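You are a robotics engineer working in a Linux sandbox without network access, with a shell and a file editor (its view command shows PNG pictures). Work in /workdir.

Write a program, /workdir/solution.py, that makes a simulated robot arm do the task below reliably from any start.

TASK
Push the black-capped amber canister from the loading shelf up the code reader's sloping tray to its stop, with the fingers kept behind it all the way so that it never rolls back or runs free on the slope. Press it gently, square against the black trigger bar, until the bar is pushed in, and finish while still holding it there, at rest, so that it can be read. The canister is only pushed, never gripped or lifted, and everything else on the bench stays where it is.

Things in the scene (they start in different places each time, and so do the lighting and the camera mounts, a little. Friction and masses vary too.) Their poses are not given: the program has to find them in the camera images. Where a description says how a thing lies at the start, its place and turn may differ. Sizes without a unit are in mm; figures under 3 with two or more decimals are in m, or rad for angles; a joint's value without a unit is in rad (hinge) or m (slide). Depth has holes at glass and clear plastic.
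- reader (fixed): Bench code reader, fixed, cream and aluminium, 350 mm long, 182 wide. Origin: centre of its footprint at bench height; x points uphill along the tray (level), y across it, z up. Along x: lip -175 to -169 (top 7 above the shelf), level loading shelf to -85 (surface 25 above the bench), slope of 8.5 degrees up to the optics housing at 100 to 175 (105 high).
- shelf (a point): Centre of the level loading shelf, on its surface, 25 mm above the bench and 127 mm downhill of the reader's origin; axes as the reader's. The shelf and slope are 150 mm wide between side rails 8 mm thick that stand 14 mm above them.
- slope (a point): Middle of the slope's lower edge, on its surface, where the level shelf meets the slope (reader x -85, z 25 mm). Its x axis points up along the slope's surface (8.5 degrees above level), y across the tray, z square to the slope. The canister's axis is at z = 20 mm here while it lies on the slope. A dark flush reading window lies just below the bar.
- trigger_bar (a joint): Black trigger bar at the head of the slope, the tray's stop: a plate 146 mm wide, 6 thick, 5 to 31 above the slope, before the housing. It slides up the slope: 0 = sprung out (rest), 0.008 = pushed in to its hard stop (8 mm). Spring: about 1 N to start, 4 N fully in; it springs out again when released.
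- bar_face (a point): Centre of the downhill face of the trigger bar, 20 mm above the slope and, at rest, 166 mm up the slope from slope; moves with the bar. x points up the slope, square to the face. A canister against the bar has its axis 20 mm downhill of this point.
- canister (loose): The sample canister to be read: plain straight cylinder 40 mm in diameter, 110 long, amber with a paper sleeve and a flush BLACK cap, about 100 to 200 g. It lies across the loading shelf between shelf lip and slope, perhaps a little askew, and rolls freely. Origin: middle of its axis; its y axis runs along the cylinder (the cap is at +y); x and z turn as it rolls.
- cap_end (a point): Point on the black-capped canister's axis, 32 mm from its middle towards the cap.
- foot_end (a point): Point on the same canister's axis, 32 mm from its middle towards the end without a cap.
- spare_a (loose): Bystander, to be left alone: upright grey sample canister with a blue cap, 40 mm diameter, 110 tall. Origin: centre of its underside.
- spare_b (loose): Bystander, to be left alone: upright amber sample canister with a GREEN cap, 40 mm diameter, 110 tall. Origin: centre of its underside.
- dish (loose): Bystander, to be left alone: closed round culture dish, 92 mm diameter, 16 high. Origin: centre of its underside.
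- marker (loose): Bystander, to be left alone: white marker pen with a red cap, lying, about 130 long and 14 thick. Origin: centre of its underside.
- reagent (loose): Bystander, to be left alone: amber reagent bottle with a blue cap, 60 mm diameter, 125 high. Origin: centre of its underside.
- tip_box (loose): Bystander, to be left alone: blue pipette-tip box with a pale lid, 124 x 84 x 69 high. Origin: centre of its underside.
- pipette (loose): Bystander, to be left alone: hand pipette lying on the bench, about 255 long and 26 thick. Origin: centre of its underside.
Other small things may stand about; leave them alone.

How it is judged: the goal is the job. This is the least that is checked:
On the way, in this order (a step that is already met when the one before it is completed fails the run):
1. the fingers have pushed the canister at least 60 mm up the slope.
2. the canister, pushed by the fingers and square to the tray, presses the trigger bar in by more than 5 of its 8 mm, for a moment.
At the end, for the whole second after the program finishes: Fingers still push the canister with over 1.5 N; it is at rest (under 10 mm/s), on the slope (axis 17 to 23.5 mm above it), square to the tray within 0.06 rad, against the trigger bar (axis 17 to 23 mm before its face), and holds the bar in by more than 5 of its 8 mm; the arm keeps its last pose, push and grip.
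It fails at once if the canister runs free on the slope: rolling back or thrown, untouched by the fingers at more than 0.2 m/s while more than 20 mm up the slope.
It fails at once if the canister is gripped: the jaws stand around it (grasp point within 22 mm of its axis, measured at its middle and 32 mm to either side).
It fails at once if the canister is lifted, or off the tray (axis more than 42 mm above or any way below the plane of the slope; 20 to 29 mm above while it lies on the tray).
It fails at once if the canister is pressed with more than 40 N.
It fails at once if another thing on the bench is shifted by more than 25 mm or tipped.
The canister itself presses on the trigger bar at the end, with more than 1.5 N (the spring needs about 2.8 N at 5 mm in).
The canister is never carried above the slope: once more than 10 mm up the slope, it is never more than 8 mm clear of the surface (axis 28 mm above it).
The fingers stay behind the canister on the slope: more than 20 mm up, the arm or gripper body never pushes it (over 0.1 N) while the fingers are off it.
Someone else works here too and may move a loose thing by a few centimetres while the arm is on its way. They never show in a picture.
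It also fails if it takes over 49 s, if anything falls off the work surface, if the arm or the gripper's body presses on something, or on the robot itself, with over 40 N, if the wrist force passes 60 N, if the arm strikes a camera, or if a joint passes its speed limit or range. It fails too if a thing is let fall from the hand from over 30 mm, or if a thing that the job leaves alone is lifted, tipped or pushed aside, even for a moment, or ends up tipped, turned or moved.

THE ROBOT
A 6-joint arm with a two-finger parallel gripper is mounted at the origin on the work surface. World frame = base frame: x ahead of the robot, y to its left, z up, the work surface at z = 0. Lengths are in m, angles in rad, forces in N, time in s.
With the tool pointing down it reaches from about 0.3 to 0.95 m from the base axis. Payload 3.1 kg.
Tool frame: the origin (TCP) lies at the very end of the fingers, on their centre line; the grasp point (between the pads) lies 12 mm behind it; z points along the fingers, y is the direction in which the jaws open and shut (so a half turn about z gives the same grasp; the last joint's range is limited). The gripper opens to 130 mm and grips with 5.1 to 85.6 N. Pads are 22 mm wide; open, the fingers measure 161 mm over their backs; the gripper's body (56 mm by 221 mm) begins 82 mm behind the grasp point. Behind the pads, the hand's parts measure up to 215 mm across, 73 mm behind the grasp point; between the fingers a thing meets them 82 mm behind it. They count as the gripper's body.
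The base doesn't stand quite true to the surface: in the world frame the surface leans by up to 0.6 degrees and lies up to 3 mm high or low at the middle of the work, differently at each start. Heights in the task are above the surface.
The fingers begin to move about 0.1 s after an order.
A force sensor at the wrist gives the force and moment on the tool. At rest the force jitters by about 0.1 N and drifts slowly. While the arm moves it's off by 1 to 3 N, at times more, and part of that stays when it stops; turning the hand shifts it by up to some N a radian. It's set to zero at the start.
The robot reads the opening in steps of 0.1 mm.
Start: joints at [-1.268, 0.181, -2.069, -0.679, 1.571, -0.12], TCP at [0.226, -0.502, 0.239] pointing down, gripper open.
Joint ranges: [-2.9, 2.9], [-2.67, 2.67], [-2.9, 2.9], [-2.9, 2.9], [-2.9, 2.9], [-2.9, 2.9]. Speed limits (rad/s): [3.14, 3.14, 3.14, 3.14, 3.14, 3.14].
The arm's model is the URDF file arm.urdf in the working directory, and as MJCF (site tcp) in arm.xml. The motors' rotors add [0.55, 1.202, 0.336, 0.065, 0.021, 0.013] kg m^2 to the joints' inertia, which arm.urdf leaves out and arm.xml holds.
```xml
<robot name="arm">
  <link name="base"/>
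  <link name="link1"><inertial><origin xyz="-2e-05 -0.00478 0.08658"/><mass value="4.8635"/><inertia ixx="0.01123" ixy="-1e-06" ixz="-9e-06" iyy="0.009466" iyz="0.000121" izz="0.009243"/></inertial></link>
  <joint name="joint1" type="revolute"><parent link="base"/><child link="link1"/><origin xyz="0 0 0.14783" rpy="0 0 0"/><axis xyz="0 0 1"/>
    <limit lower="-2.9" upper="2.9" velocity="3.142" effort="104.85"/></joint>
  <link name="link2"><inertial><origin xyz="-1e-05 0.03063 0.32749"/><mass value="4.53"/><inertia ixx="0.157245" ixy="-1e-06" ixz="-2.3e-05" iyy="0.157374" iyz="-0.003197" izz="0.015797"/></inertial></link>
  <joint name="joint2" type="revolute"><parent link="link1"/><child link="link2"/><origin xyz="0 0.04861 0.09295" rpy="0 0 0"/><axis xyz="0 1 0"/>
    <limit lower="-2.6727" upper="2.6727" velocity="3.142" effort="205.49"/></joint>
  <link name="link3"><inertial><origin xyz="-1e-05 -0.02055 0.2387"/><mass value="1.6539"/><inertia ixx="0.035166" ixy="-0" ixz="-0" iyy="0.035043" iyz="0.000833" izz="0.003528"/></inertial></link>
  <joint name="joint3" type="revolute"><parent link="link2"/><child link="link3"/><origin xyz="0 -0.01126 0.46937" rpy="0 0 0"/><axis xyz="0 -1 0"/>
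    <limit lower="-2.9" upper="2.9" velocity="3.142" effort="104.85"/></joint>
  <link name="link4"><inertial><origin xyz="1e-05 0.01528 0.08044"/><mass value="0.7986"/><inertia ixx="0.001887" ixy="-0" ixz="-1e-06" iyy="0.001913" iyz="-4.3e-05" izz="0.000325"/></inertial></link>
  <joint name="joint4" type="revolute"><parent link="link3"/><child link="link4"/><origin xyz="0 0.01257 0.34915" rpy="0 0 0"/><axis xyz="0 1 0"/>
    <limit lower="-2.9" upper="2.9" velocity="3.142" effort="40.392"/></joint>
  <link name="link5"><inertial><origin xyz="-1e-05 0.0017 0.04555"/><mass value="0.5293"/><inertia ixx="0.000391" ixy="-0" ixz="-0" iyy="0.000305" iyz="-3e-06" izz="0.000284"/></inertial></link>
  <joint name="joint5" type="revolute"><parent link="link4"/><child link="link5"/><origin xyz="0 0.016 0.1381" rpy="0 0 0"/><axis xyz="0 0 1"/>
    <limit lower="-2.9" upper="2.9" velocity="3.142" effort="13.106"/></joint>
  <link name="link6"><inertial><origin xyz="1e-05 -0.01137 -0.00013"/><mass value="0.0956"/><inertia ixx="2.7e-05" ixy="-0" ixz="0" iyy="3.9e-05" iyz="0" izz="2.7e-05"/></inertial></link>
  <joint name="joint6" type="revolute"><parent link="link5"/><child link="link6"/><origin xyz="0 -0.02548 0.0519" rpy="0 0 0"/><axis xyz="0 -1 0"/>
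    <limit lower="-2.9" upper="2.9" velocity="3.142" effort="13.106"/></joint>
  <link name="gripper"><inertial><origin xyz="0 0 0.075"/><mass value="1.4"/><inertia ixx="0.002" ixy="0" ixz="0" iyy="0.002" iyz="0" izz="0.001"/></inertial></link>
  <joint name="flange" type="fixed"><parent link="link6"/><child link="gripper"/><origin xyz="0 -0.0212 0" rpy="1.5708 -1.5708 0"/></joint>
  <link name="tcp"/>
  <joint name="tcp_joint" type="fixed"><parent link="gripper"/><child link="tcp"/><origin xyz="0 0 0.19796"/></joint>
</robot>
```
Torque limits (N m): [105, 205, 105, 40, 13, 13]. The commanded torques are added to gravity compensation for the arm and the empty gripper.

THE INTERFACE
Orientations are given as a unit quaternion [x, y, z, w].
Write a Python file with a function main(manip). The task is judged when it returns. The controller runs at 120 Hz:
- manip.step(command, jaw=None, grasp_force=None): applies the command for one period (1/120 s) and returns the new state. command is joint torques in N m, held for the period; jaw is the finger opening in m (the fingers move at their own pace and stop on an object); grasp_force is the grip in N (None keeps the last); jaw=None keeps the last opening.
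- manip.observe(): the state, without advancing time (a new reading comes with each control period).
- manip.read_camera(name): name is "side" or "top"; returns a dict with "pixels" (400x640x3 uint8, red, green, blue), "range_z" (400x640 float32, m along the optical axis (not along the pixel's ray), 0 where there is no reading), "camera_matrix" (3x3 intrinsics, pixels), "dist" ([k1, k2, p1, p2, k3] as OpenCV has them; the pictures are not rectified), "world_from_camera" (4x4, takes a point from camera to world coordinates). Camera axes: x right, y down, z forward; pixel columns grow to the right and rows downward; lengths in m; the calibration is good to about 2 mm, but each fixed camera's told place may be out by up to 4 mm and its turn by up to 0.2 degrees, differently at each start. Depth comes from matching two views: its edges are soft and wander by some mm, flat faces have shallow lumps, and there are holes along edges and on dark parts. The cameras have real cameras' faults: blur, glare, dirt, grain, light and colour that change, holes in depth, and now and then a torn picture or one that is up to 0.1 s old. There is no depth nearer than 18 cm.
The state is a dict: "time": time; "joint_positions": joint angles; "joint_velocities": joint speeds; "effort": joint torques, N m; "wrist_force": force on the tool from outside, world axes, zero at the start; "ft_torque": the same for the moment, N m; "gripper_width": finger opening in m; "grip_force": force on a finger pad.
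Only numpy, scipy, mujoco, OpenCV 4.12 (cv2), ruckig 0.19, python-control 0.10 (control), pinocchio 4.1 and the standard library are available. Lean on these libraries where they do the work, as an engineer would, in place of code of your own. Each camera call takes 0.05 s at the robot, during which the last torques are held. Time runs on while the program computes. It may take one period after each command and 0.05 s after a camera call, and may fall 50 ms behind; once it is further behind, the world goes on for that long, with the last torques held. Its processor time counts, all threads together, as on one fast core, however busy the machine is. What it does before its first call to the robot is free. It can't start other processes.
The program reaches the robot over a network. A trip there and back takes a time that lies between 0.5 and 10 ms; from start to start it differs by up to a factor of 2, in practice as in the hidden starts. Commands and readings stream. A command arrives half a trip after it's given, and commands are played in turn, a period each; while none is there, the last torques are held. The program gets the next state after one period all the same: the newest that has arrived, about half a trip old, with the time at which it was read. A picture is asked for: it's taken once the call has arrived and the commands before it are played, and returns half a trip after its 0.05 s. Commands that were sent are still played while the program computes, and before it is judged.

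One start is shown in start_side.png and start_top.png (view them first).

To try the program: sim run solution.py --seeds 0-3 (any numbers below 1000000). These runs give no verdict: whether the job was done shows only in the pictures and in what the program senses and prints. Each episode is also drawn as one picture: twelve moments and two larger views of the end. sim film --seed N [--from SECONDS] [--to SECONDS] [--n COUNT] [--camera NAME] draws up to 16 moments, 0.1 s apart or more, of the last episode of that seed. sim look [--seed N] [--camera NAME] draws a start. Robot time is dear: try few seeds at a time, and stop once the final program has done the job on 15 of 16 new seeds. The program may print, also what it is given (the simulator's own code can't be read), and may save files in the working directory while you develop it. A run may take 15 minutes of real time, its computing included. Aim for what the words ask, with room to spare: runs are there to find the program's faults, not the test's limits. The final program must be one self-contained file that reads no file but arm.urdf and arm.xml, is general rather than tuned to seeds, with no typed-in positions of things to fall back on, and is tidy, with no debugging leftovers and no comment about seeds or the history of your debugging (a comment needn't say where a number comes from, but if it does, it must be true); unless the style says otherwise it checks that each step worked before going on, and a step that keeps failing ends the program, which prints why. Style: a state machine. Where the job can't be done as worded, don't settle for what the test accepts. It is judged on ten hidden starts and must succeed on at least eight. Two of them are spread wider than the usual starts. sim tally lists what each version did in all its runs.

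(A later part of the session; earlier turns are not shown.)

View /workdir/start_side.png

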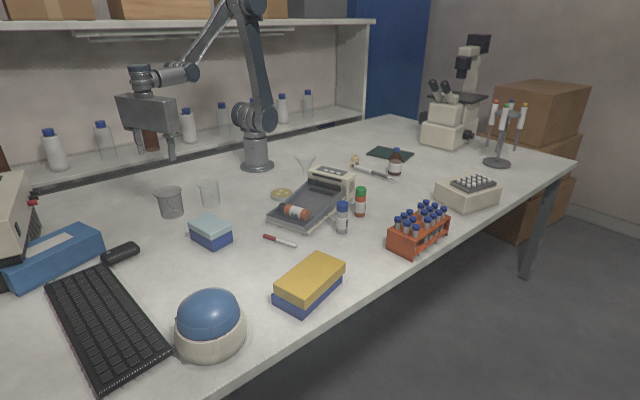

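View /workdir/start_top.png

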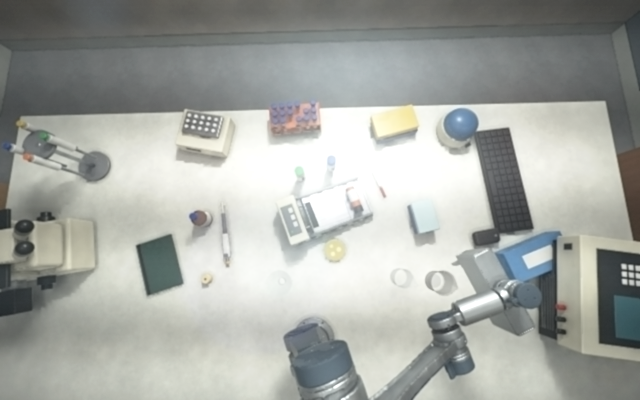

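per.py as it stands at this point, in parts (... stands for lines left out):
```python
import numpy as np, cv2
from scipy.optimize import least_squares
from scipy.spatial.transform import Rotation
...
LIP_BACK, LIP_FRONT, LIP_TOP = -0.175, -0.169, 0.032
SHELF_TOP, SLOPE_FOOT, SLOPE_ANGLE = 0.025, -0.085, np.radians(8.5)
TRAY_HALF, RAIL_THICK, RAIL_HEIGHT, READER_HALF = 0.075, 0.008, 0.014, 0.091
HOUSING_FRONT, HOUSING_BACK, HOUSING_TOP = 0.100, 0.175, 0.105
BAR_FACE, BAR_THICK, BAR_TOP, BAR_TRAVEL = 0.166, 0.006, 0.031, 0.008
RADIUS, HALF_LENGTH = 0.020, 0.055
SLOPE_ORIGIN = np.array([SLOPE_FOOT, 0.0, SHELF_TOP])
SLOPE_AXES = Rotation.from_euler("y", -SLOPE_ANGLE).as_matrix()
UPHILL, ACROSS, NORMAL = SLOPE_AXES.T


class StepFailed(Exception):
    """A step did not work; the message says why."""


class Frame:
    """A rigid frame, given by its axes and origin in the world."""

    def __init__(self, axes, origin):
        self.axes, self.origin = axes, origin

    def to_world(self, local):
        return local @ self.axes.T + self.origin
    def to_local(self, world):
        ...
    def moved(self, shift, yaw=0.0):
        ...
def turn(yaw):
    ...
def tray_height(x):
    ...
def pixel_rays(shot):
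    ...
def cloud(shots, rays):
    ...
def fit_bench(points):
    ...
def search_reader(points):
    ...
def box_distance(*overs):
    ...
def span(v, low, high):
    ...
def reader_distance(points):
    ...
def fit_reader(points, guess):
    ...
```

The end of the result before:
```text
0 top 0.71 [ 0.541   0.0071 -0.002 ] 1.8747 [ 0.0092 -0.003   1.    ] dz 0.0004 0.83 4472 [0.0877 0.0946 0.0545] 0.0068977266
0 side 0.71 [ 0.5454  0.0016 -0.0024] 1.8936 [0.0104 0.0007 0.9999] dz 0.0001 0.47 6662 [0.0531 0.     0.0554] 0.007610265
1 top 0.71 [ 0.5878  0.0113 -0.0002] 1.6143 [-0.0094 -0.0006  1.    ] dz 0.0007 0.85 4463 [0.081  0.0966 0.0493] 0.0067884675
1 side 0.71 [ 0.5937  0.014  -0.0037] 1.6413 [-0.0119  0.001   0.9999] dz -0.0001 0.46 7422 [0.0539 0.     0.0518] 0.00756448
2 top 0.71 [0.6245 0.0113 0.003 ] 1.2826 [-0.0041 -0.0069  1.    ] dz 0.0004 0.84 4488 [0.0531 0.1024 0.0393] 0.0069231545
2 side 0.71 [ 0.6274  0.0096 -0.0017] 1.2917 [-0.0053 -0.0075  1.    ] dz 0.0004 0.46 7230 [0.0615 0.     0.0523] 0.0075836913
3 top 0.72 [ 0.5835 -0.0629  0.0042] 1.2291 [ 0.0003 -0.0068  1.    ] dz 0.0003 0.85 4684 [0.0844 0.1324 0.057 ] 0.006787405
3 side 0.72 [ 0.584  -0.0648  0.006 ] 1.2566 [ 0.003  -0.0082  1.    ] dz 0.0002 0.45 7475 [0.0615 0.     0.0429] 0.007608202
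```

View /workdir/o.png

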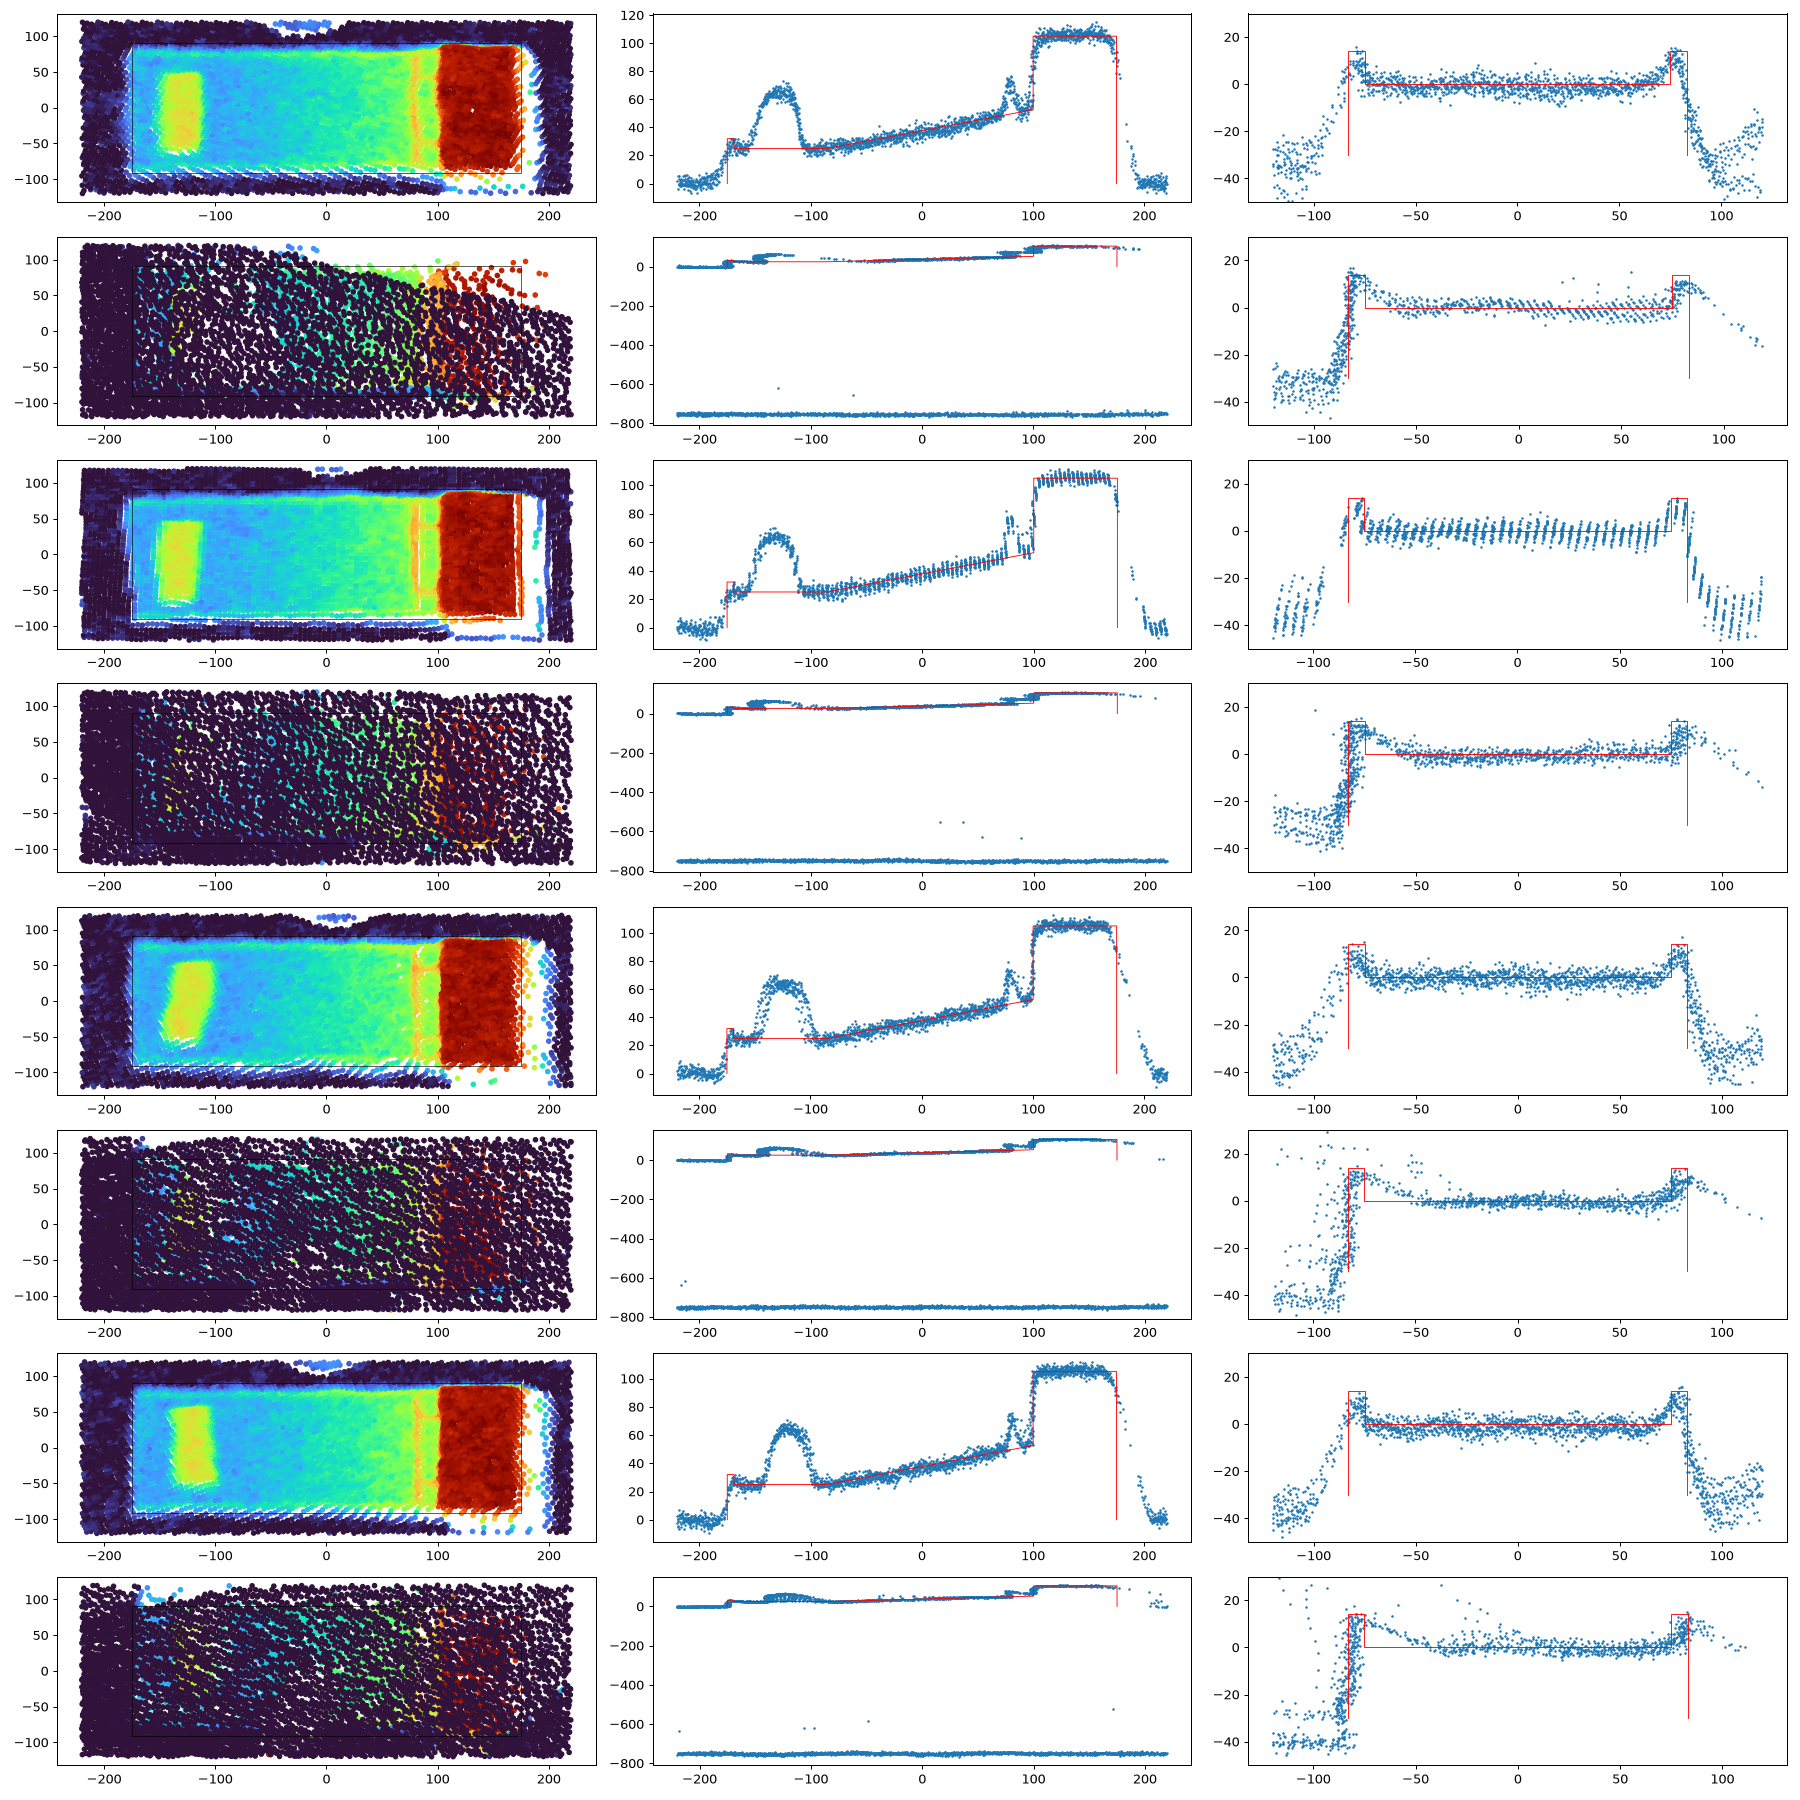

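```bash
cd /workdir; cat > solution.py <<'E'
"""Push the canister up the code reader's tray and hold it against the trigger bar.

The reader and the canister are found by fitting their shapes to the depth pictures. A light
touch on the empty slope then fixes the tray's height. The half-open fingers, square to the
slope, go down behind the canister and roll it up to the bar, where the wrist force decides
when to stop. `Job` is the state machine. Units are m, rad, N and s.
"""
import time

import cv2
import mujoco
import numpy as np
from ruckig import InputParameter, Ruckig, Trajectory
from scipy.optimize import least_squares
from scipy.spatial.transform import Rotation

# Shapes, from the task's description, in the reader's frame.
LIP_BACK, LIP_FRONT, LIP_TOP = -0.175, -0.169, 0.032
SHELF_TOP, SLOPE_FOOT, SLOPE_ANGLE = 0.025, -0.085, np.radians(8.5)
TRAY_HALF, RAIL_THICK, RAIL_HEIGHT, READER_HALF = 0.075, 0.008, 0.014, 0.091
HOUSING_FRONT, HOUSING_BACK, HOUSING_TOP = 0.100, 0.175, 0.105
BAR_FACE, BAR_THICK, BAR_TOP, BAR_TRAVEL = 0.166, 0.006, 0.031, 0.008
RADIUS, HALF_LENGTH = 0.020, 0.055
SLOPE_ORIGIN = np.array([SLOPE_FOOT, 0.0, SHELF_TOP])
SLOPE_AXES = Rotation.from_euler("y", -SLOPE_ANGLE).as_matrix()
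UPHILL, ACROSS, NORMAL = SLOPE_AXES.T
PAD_HALF, FINGER_THICK = 0.011, 0.0155

# How the job is done.
PERIOD = 1 / 120
CAMERAS = ("top", "side")
JAW = 0.060             # the fingers meet the canister well inside its ends
TIP_HEIGHT = 0.012      # fingertips above the tray: over the lip, under the canister's axis
HOVER_HEIGHT = 0.110    # fingertips above the bench while moving over the tray
PUSH_SPEED, PRESS_SPEED, TOUCH_SPEED = 0.025, 0.005, 0.010
TOUCH_FORCE, HOLD_FORCE, BLOCKED_FORCE = 3.0, 7.0, 15.0
ATTEMPTS = 3


class StepFailed(Exception):
    """A step did not work; the message says why."""


# ---------------------------------------------------------------- geometry

def turn(yaw):
    c, s = np.cos(yaw), np.sin(yaw)
    return np.array([[c, -s, 0.0], [s, c, 0.0], [0.0, 0.0, 1.0]])


class Frame:
    """A rigid frame, given by its axes and origin in the world."""

    def __init__(self, axes, origin):
        self.axes, self.origin = axes, origin

    def to_world(self, local):
        return local @ self.axes.T + self.origin

    def to_local(self, world):
        return (world - self.origin) @ self.axes

    def moved(self, shift, yaw=0.0):
        return Frame(self.axes @ turn(yaw), self.to_world(np.asarray(shift, float)))


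def tray_height(x):
    return SHELF_TOP + np.maximum(x - SLOPE_FOOT, 0.0) * np.tan(SLOPE_ANGLE)


def on_slope(along, across, above):
    """A point of the slope's frame in the reader's frame."""
    return SLOPE_ORIGIN + SLOPE_AXES @ [along, across, above]


def span(value, low, high):
    return np.maximum(low - value, value - high)


def box_distance(*overshoots):
    over = np.array(overshoots)
    return np.linalg.norm(np.maximum(over, 0), axis=0) + np.minimum(over.max(0), 0)


def reader_distance(points):
    """Signed distance to the reader or the bench, of points in the reader's frame."""
    x, y, z = points[:, 0], abs(points[:, 1]), points[:, 2]
    along, _, above = ((points - SLOPE_ORIGIN) @ SLOPE_AXES).T
    over_tray = np.minimum(z - SHELF_TOP, above)
    length = span(x, LIP_BACK, HOUSING_BACK)
    return np.min([
        z,
        box_distance(length, y - TRAY_HALF - RAIL_THICK, over_tray),
        box_distance(length, span(y, TRAY_HALF, TRAY_HALF + RAIL_THICK), over_tray - RAIL_HEIGHT),
        box_distance(span(x, LIP_BACK, LIP_FRONT), y - TRAY_HALF, z - LIP_TOP),
        box_distance(span(x, HOUSING_FRONT, HOUSING_BACK), y - READER_HALF, z - HOUSING_TOP),
        box_distance(span(along, BAR_FACE, BAR_FACE + BAR_THICK), y - TRAY_HALF, above - BAR_TOP),
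    ], axis=0)


# ---------------------------------------------------------------- perception

def pixel_rays(shot):
    """Each pixel's ray in the camera's frame, scaled to unit depth."""
    rows, cols = shot["range_z"].shape
    grid = np.dstack(np.meshgrid(np.arange(cols), np.arange(rows))).astype(np.float32)
    flat = cv2.undistortPoints(grid.reshape(-1, 1, 2), np.asarray(shot["camera_matrix"], float),
                               np.asarray(shot["dist"], float))
    return np.column_stack([flat.reshape(-1, 2), np.ones(rows * cols, np.float32)])


def point_cloud(shots, rays):
    """World points on or above the bench, from each pixel's median depth over the shots."""
    depths = np.sort([shot["range_z"].ravel() for shot in shots], axis=0)
    total = len(shots)
    holes = (depths <= 0).sum(0)
    seen = np.flatnonzero(holes < total / 2)
    middle = holes[seen] + total - 1
    depth = (depths[middle // 2, seen] + depths[(middle + 1) // 2, seen]) / 2
    pose = np.asarray(shots[0]["world_from_camera"])
    points = (rays[seen] * depth[:, None]) @ pose[:3, :3].T + pose[:3, 3]
    return points[(points[:, 2] > -0.03) & (np.hypot(points[:, 0], points[:, 1]) < 1.1)]


def fit_bench(points):
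    """The frame of the bench's surface in front of the robot."""
    x, y, z = points.T
    near = points[(x > 0.2) & (x < 0.8) & (abs(y) < 0.45) & (z < 0.03)][::3]
    if len(near) < 500:
        raise StepFailed("too little of the bench is seen")
    design = np.column_stack([near[:, :2], np.ones(len(near))])
    plane = np.array([0.0, 0.0, np.median(near[:, 2])])
    for band in (0.012, 0.008, 0.005, 0.005):
        flat = abs(near[:, 2] - design @ plane) < band
        plane = np.linalg.lstsq(design[flat], near[flat, 2], rcond=None)[0]
    return Frame(Rotation.from_rotvec([plane[1], -plane[0], 0]).as_matrix(),
                 np.array([0.0, 0.0, plane[2]]))


def search_reader(points, pause):
    """Rough place and yaw of the reader in the bench's frame, by matching its height map."""
    cell, corner, shape, half = 0.008, np.array([-0.1, -0.9]), (150, 225), 28
    levels = np.array([0.0, 0.028, 0.042, 0.056, HOUSING_TOP])
    index = np.rint((points[:, :2] - corner) / cell).astype(int)
    inside = ((index >= 0) & (index < shape)).all(1)
    cells, z = np.ravel_multi_index(index[inside].T, shape), points[inside, 2]
    count = np.maximum(np.bincount(cells, minlength=np.prod(shape)), 1)
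    shares = [np.bincount(cells, np.exp(-((z - level) / 0.012) ** 2), len(count)) / count
              for level in levels]
    maps = np.reshape(shares, (-1, *shape)).astype(np.float32)
    u, v = np.mgrid[-half:half + 1, -half:half + 1] * cell
    matches = []
    for yaw in np.radians(np.arange(0, 360, 8)):
        x, y = u * np.cos(yaw) + v * np.sin(yaw), v * np.cos(yaw) - u * np.sin(yaw)
        outside = np.maximum(abs(x) - HOUSING_BACK, abs(y) - READER_HALF)
        height = np.where(x > HOUSING_FRONT, HOUSING_TOP, tray_height(x)) * (outside <= 0)
        level = np.where(outside < 0.025, abs(height[..., None] - levels).argmin(-1), -1)
        score = sum(cv2.matchTemplate(layer, (level == k).astype(np.float32), cv2.TM_CCORR)
                    for k, layer in enumerate(maps)) / (level >= 0).sum()
        best = np.unravel_index(score.argmax(), score.shape)
        matches.append((score[best], np.r_[corner + (np.array(best) + half) * cell, 0.0], yaw))
        pause()
    return max(matches, key=lambda match: match[0])[1:]


def fit_reader(points, frame, pause):
    """Refine the reader's frame on one camera's points."""
    def misfit(pose):
        pause()
        return reader_distance((near - pose[:3]) @ turn(pose[3]))

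    for _ in range(2):
        local = frame.to_local(points)
        near = local[(abs(local) < (0.195, 0.105, 0.125)).all(1)]
        if len(near) < 800:
            raise StepFailed("too little of the reader is seen")
        fit = least_squares(misfit, np.zeros(4), loss="cauchy", f_scale=0.003,
                            x_scale=[0.01, 0.01, 0.01, 0.1], ftol=1e-4, max_nfev=15)
        frame = frame.moved(fit.x[:3], fit.x[3])
    if np.mean(abs(fit.fun) < 0.005) < 0.6:
        raise StepFailed("nothing on the bench has the reader's shape")
    return frame


def fit_canister(points, low, high):
    """(x, y, skew) of the canister lying between x = low and high, or None if it isn't seen."""
    def misfit(pose):
        local = (near - [pose[0], pose[1], tray_height(pose[0]) + RADIUS]) @ turn(pose[2])
        return box_distance(np.hypot(local[:, 0], local[:, 2]) - RADIUS,
                            abs(local[:, 1]) - HALF_LENGTH)

    x, y, z = points.T
    above = z - tray_height(x)
    near = points[(x > low) & (x < high) & (abs(y) < TRAY_HALF + 0.003)
                  & (above > RADIUS) & (above < 2 * RADIUS + 0.008)]
    if len(near) < 100:
        return None
    guess = [np.median(near[:, 0]), np.mean(np.percentile(near[:, 1], [3, 97])), 0.0]
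    fit = least_squares(misfit, guess, loss="cauchy", f_scale=0.003, x_scale=[0.01, 0.01, 0.2],
                        max_nfev=20)
    on_it = near[abs(fit.fun) < 0.005]
    if len(on_it) < 0.6 * len(near) or np.ptp(on_it[:, 1]) < 1.6 * HALF_LENGTH:
        return None
    return fit.x


# ---------------------------------------------------------------- arm

class Arm:
    """Tracks a reference pose of the tool with joint torques."""

    STIFFNESS = np.array([1500.0, 2000.0, 900.0, 150.0, 30.0, 10.0])
    BANDWIDTH = 22.0
    INTEGRAL_RATE = 4.0
    INTEGRAL_LIMIT = np.array([10.0, 12.0, 8.0, 4.0, 2.0, 2.0])

    def __init__(self, manip):
        self.model = mujoco.MjModel.from_xml_path("arm.xml")
        self.model.opt.gravity[:] = 0.0
        self.data = mujoco.MjData(self.model)
        self.manip = manip
        self.state = manip.observe()
        self.target = np.array(self.state["joint_positions"])
        self.target_speed = np.zeros(6)
        self.position, self.axes = self.forward(self.target)
        self.integral = np.zeros(6)
        self.force = np.zeros(3)
        self.last_tick = time.process_time()

    def forward(self, joints):
        self.data.qpos[:] = joints
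        mujoco.mj_kinematics(self.model, self.data)
        mujoco.mj_comPos(self.model, self.data)
        return self.data.site_xpos[0].copy(), self.data.site_xmat[0].reshape(3, 3).copy()

    def inverse(self, position, axes, joints, rounds=2):
        jacobian = np.zeros((6, 6))
        for _ in range(rounds):
            at, facing = self.forward(joints)
            mujoco.mj_jacSite(self.model, self.data, jacobian[:3], jacobian[3:], 0)
            error = np.r_[position - at, cv2.Rodrigues(axes @ facing.T)[0].ravel()]
            joints = joints + np.linalg.solve(jacobian.T @ jacobian + 1e-6 * np.eye(6),
                                              jacobian.T @ error)
        return joints

    @property
    def tcp(self):
        return self.forward(self.state["joint_positions"])[0]

    def tick(self, position=None, axes=None):
        """Run one control period towards the given pose, or hold the last one."""
        target = self.target
        if position is not None:
            self.position, self.axes = position, self.axes if axes is None else axes
            target = self.inverse(self.position, self.axes, target)
        speed = (target - self.target) / PERIOD
        acceleration = np.clip((speed - self.target_speed) / PERIOD, -8.0, 8.0)
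        error = self.target - self.state["joint_positions"]
        speed_error = speed - self.state["joint_velocities"]
        self.target, self.target_speed = target, speed
        self.integral = np.clip(self.integral + self.INTEGRAL_RATE * self.STIFFNESS * error * PERIOD,
                                -self.INTEGRAL_LIMIT, self.INTEGRAL_LIMIT)
        self.data.qpos[:], self.data.qvel[:] = target, speed
        self.data.qacc[:] = acceleration + 1.4 * self.BANDWIDTH * speed_error
        mujoco.mj_inverse(self.model, self.data)
        torque = self.data.qfrc_inverse + self.STIFFNESS * error + self.integral
        self.state = self.manip.step(torque, jaw=JAW)
        self.force += 0.3 * (self.state["wrist_force"] - self.force)
        self.last_tick = time.process_time()

    def keep_alive(self):
        """Called from long computations, so that the arm stays under control."""
        if time.process_time() - self.last_tick > PERIOD / 2:
            self.tick()

    def wait(self, seconds):
        """Hold still; returns the mean wrist force."""
        forces = []
        for _ in range(round(seconds / PERIOD)):
            self.tick()
            forces.append(self.state["wrist_force"])
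        return np.mean(forces, axis=0)

    def follow(self, points, speed, axes=None, stop=None):
        """Move the tool through the points, turning it to `axes`. True if `stop` ended the move."""
        points = np.vstack([self.position, points])
        marks = np.r_[0.0, np.cumsum(np.linalg.norm(np.diff(points, axis=0), axis=1) + 1e-9)]
        start = self.axes
        twist = Rotation.from_matrix((start if axes is None else axes) @ start.T).as_rotvec()
        acceleration = max(2.0 * speed, 0.05)
        limits = InputParameter(2)
        limits.target_position = [marks[-1], np.linalg.norm(twist)]
        limits.max_velocity = [speed, 1.0]
        limits.max_acceleration = [acceleration, 2.0]
        limits.max_jerk = [6 * acceleration, 12.0]
        profile = Trajectory(2)
        Ruckig(2).calculate(limits, profile)
        twist_axis = twist / max(np.linalg.norm(twist), 1e-9)
        for t in np.arange(PERIOD, profile.duration + PERIOD, PERIOD):
            distance, angle = profile.at_time(min(t, profile.duration))[0]
            self.tick(np.array([np.interp(distance, marks, column) for column in points.T]),
                      cv2.Rodrigues(twist_axis * angle)[0] @ start)
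            if stop is not None and stop():
                return True
        return False


# ---------------------------------------------------------------- the job

class Job:
    """The state machine. Each state returns the next one, or raises StepFailed."""

    def __init__(self, manip):
        self.arm = Arm(manip)
        self.manip = manip
        self.rays = {}
        self.views = {}
        self.reader = None
        self.tool_axes = None
        self.canister = None
        self.lane = 0.0
        self.zero = np.zeros(3)

    def run(self):
        state = self.survey
        while state is not None:
            print(state.__name__, self.arm.state["time"])
            try:
                state = state()
            except StepFailed as failure:
                print(failure)
                return

    def scan(self, camera, count):
        shots = []
        for _ in range(count):
            shots.append(self.manip.read_camera(camera))
            self.arm.wait(4 * PERIOD)
        if camera not in self.rays:
            self.rays[camera] = pixel_rays(shots[0])
            self.arm.tick()
        points = point_cloud(shots, self.rays[camera])
        self.arm.tick()
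        return points

    def load(self):
        """Force of the fingers on what they touch, in the slope's axes."""
        return (self.zero - self.arm.force) @ self.reader.axes @ SLOPE_AXES

    def tip(self):
        """The fingertips' place in the slope's frame."""
        return (self.reader.to_local(self.arm.tcp) - SLOPE_ORIGIN) @ SLOPE_AXES

    def move(self, points, speed, stop=None):
        return self.arm.follow(self.reader.to_world(np.array(points)), speed, self.tool_axes, stop)

    def survey(self):
        self.arm.wait(0.2)
        clouds = {camera: self.scan(camera, 5) for camera in CAMERAS}
        benches = {camera: fit_bench(clouds[camera]) for camera in CAMERAS}
        place, yaw = search_reader(benches["top"].to_local(clouds["top"]), self.arm.keep_alive)
        for camera in CAMERAS:
            self.views[camera] = fit_reader(clouds[camera], benches[camera].moved(place, yaw),
                                            self.arm.keep_alive)
            v=self.views[camera]
            print(camera, v.origin, np.arctan2(v.axes[1,0],v.axes[0,0]), fit_canister(v.to_local(clouds[camera]), -0.18, -0.04))
        top, side = self.views["top"], self.views["side"]
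        self.reader = Frame(top.axes, (top.origin + side.origin) / 2)
        options = [self.reader.axes @ np.column_stack([sign * UPHILL, -sign * ACROSS, -NORMAL])
                   for sign in (1, -1)]
        self.tool_axes = max(options, key=lambda axes: np.trace(axes.T @ self.arm.axes))
        return self.approach

    def approach(self):
        spot = on_slope(0.095, 0.0, 0.0)
        self.move([[spot[0], 0.0, self.arm.position[2]]], 0.35)
        return self.touch_slope

    def touch_slope(self):
        self.move([on_slope(0.095, 0.0, 0.015)], 0.2)
        self.arm.wait(0.2)
        self.zero = self.arm.wait(0.15)
        if not self.move([on_slope(0.095, 0.0, -0.012)], TOUCH_SPEED, lambda: self.load()[2] < -TOUCH_FORCE):
            raise StepFailed("no slope")
        print("touch", self.tip())
        self.reader = self.reader.moved([0, 0, self.tip()[2]])
        self.move([on_slope(0.095, 0.0, HOVER_HEIGHT - 0.04)], 0.15)
        return self.look

    def look(self):
        self.move([[-0.195, 0.0, HOVER_HEIGHT]], 0.25)
        self.arm.wait(0.3)
        for camera in CAMERAS:
            self.canister = fit_canister(self.views[camera].to_local(self.scan(camera, 3)), -0.18, -0.04)
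            print(camera, self.canister)
        self.lane = np.clip(self.canister[1], -0.015, 0.015)
        return self.lower

    def lower(self):
        self.move([[-0.195, self.lane, SHELF_TOP + TIP_HEIGHT + 0.002]], 0.08)
        self.arm.wait(0.3)
        for camera in CAMERAS:
            print(camera, fit_canister(self.views[camera].to_local(self.scan(camera, 3)), -0.178, -0.04))
        return self.push

    def push(self):
        self.zero = self.arm.wait(0.15)
        end = BAR_FACE - 2 * RADIUS - PAD_HALF
        if self.move([on_slope(0.0, self.lane, TIP_HEIGHT), on_slope(end - 0.012, self.lane, TIP_HEIGHT)], PUSH_SPEED,
                  lambda: np.linalg.norm(self.load()) > BLOCKED_FORCE):
            raise StepFailed("blocked")
        return self.press

    def press(self):
        end = BAR_FACE - 2 * RADIUS - PAD_HALF
        print(self.move([on_slope(end + 0.022, self.lane, TIP_HEIGHT)], PRESS_SPEED, lambda: self.load()[0] > 9.0), self.tip(), self.load())
        self.arm.wait(1.5)
        print(self.tip(), self.load())
        for camera in CAMERAS:
            print(camera, fit_canister(self.views[camera].to_local(self.scan(camera, 3)), 0.04, 0.085))


def main(manip):
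    Job(manip).run()
E
cat > tail.py <<'E'

import pickle as _pk
np.set_printoptions(precision=4,suppress=True,linewidth=150)
class _Rec:
    def __init__(s,m): s.m=m; s.log=[]; s.shots=[]; s.job=None
    def observe(s): return s.m.observe()
    def step(s,c,**k):
        st=s.m.step(c,**k); a=s.job.arm
        s.log.append(np.r_[st['time'],st['joint_positions'],st['joint_velocities'],c,a.target,st['wrist_force'],st['ft_torque'],st['gripper_width']]); return st
    def read_camera(s,n):
        r=s.m.read_camera(n); s.shots.append((s.log[-1][0],n,r)); return r
def main(manip):
    r=_Rec(manip); r.job=Job(r)
    try: r.job.run()
    finally:
        j=r.job; name='data/r_%d.pkl'%(time.time()*1000); print(name)
        if j.reader is not None:
            _pk.dump(dict(log=np.array(r.log),shots=r.shots if KEEP else r.shots[-2:],reader=(j.reader.axes,j.reader.origin),views={k:(v.axes,v.origin) for k,v in j.views.items()}),open(name,'wb'))
KEEP=True
E
cat solution.py tail.py > dev.py; sim run dev.py --seeds 0
```

```text
seed 0: ran (31.15 s, 0.61 s of it while the program computed)
  peaks (forces smoothed over 0.04 s; joint_speed as a share of its limit): {'wrist_N': 13.95, 'joint_speed': 0.35}
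  printed:
    survey 0.0
    top [ 0.584  -0.0625  0.0042] 1.2319456770083332 [-0.1197  0.0058  0.019 ]
    side [ 0.5832 -0.0649  0.006 ] 1.2482166936089267 [-0.1209  0.0147 -0.0047]
    approach 1.6167
    touch_slope 3.9167
    touch [ 0.0952  0.     -0.0024]
    look 8.9167
    top [-0.1202  0.0047 -0.0202]
    side [-0.121   0.0123 -0.0217]
    lower 11.2917
    top [-0.1185  0.0065  0.0094]
    side [-0.1213  0.013  -0.0318]
    push 13.8167
    press 23.0833
    True [0.1232 0.0121 0.0119] [ 9.0165 -1.493  -3.8887]
    [0.1233 0.0121 0.0119] [12.3532 -2.0445 -5.0553]
    top [0.0648 0.0072 0.016 ]
    side [ 0.0634 -0.0133  0.0359]
    data/r_1799221873122.pkl
seed 0 drawn, picture: /workdir/pics/film_5_0.png
1 run
```

View /workdir/pics/film_5_0.png

```bash
cd /workdir; cat > pl.py <<'E'
import pickle,glob,sys,mujoco,numpy as np,cv2
from solution import *
import matplotlib; matplotlib.use('Agg'); import matplotlib.pyplot as plt
f=sys.argv[1] if len(sys.argv)>1 else sorted(glob.glob('data/r_*.pkl'))[-1]
d=pickle.load(open(f,'rb')); L=d['log']; R=Frame(*d['reader'])
m=mujoco.MjModel.from_xml_path('arm.xml'); D=mujoco.MjData(m)
def fk(q):
    D.qpos[:]=q; mujoco.mj_kinematics(m,D); return (R.to_local(D.site_xpos[0])-SLOPE_ORIGIN)@SLOPE_AXES
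t=L[:,0];p=np.array([fk(q) for q in L[:,1:7]]);pr=np.array([fk(q) for q in L[:,19:25]])
F=-L[:,25:28]@R.axes@SLOPE_AXES; M=L[:,28:31]@R.axes@SLOPE_AXES
fig,a=plt.subplots(7,1,figsize=(18,18),sharex=True)
a[0].plot(t,p*1000);a[0].set_ylim(-130,140);a[1].plot(t,(p-pr)*1000);a[1].set_ylim(-3,3);a[2].plot(t,F);a[3].plot(t,M);a[4].plot(t,L[:,13:16]);a[5].plot(t,L[:,16:19]);a[6].plot(t,1000*(L[:,19:25]-L[:,1:7]));a[6].set_ylim(-25,25)
for x,n in zip(a,['pos','err','F','M','tau123','tau456','qerr']): x.grid();x.set_ylabel(n)
plt.tight_layout();plt.savefig('o.png',dpi=90)
ims=[]
for c,(x0,y0) in (('side',(230,100)),('top',(245,110))):
    s=[r for _,n,r in d['shots'] if n==c]
    ims.append(np.hstack([cv2.resize(r['pixels'][y0:y0+150,x0:x0+160,::-1],None,fx=4,fy=4,interpolation=cv2.INTER_CUBIC) for r in s[-7::3]]))
cv2.imwrite('o2.png',np.vstack(ims))
E
python3 pl.py
```

View /workdir/o.png

View /workdir/o2.png

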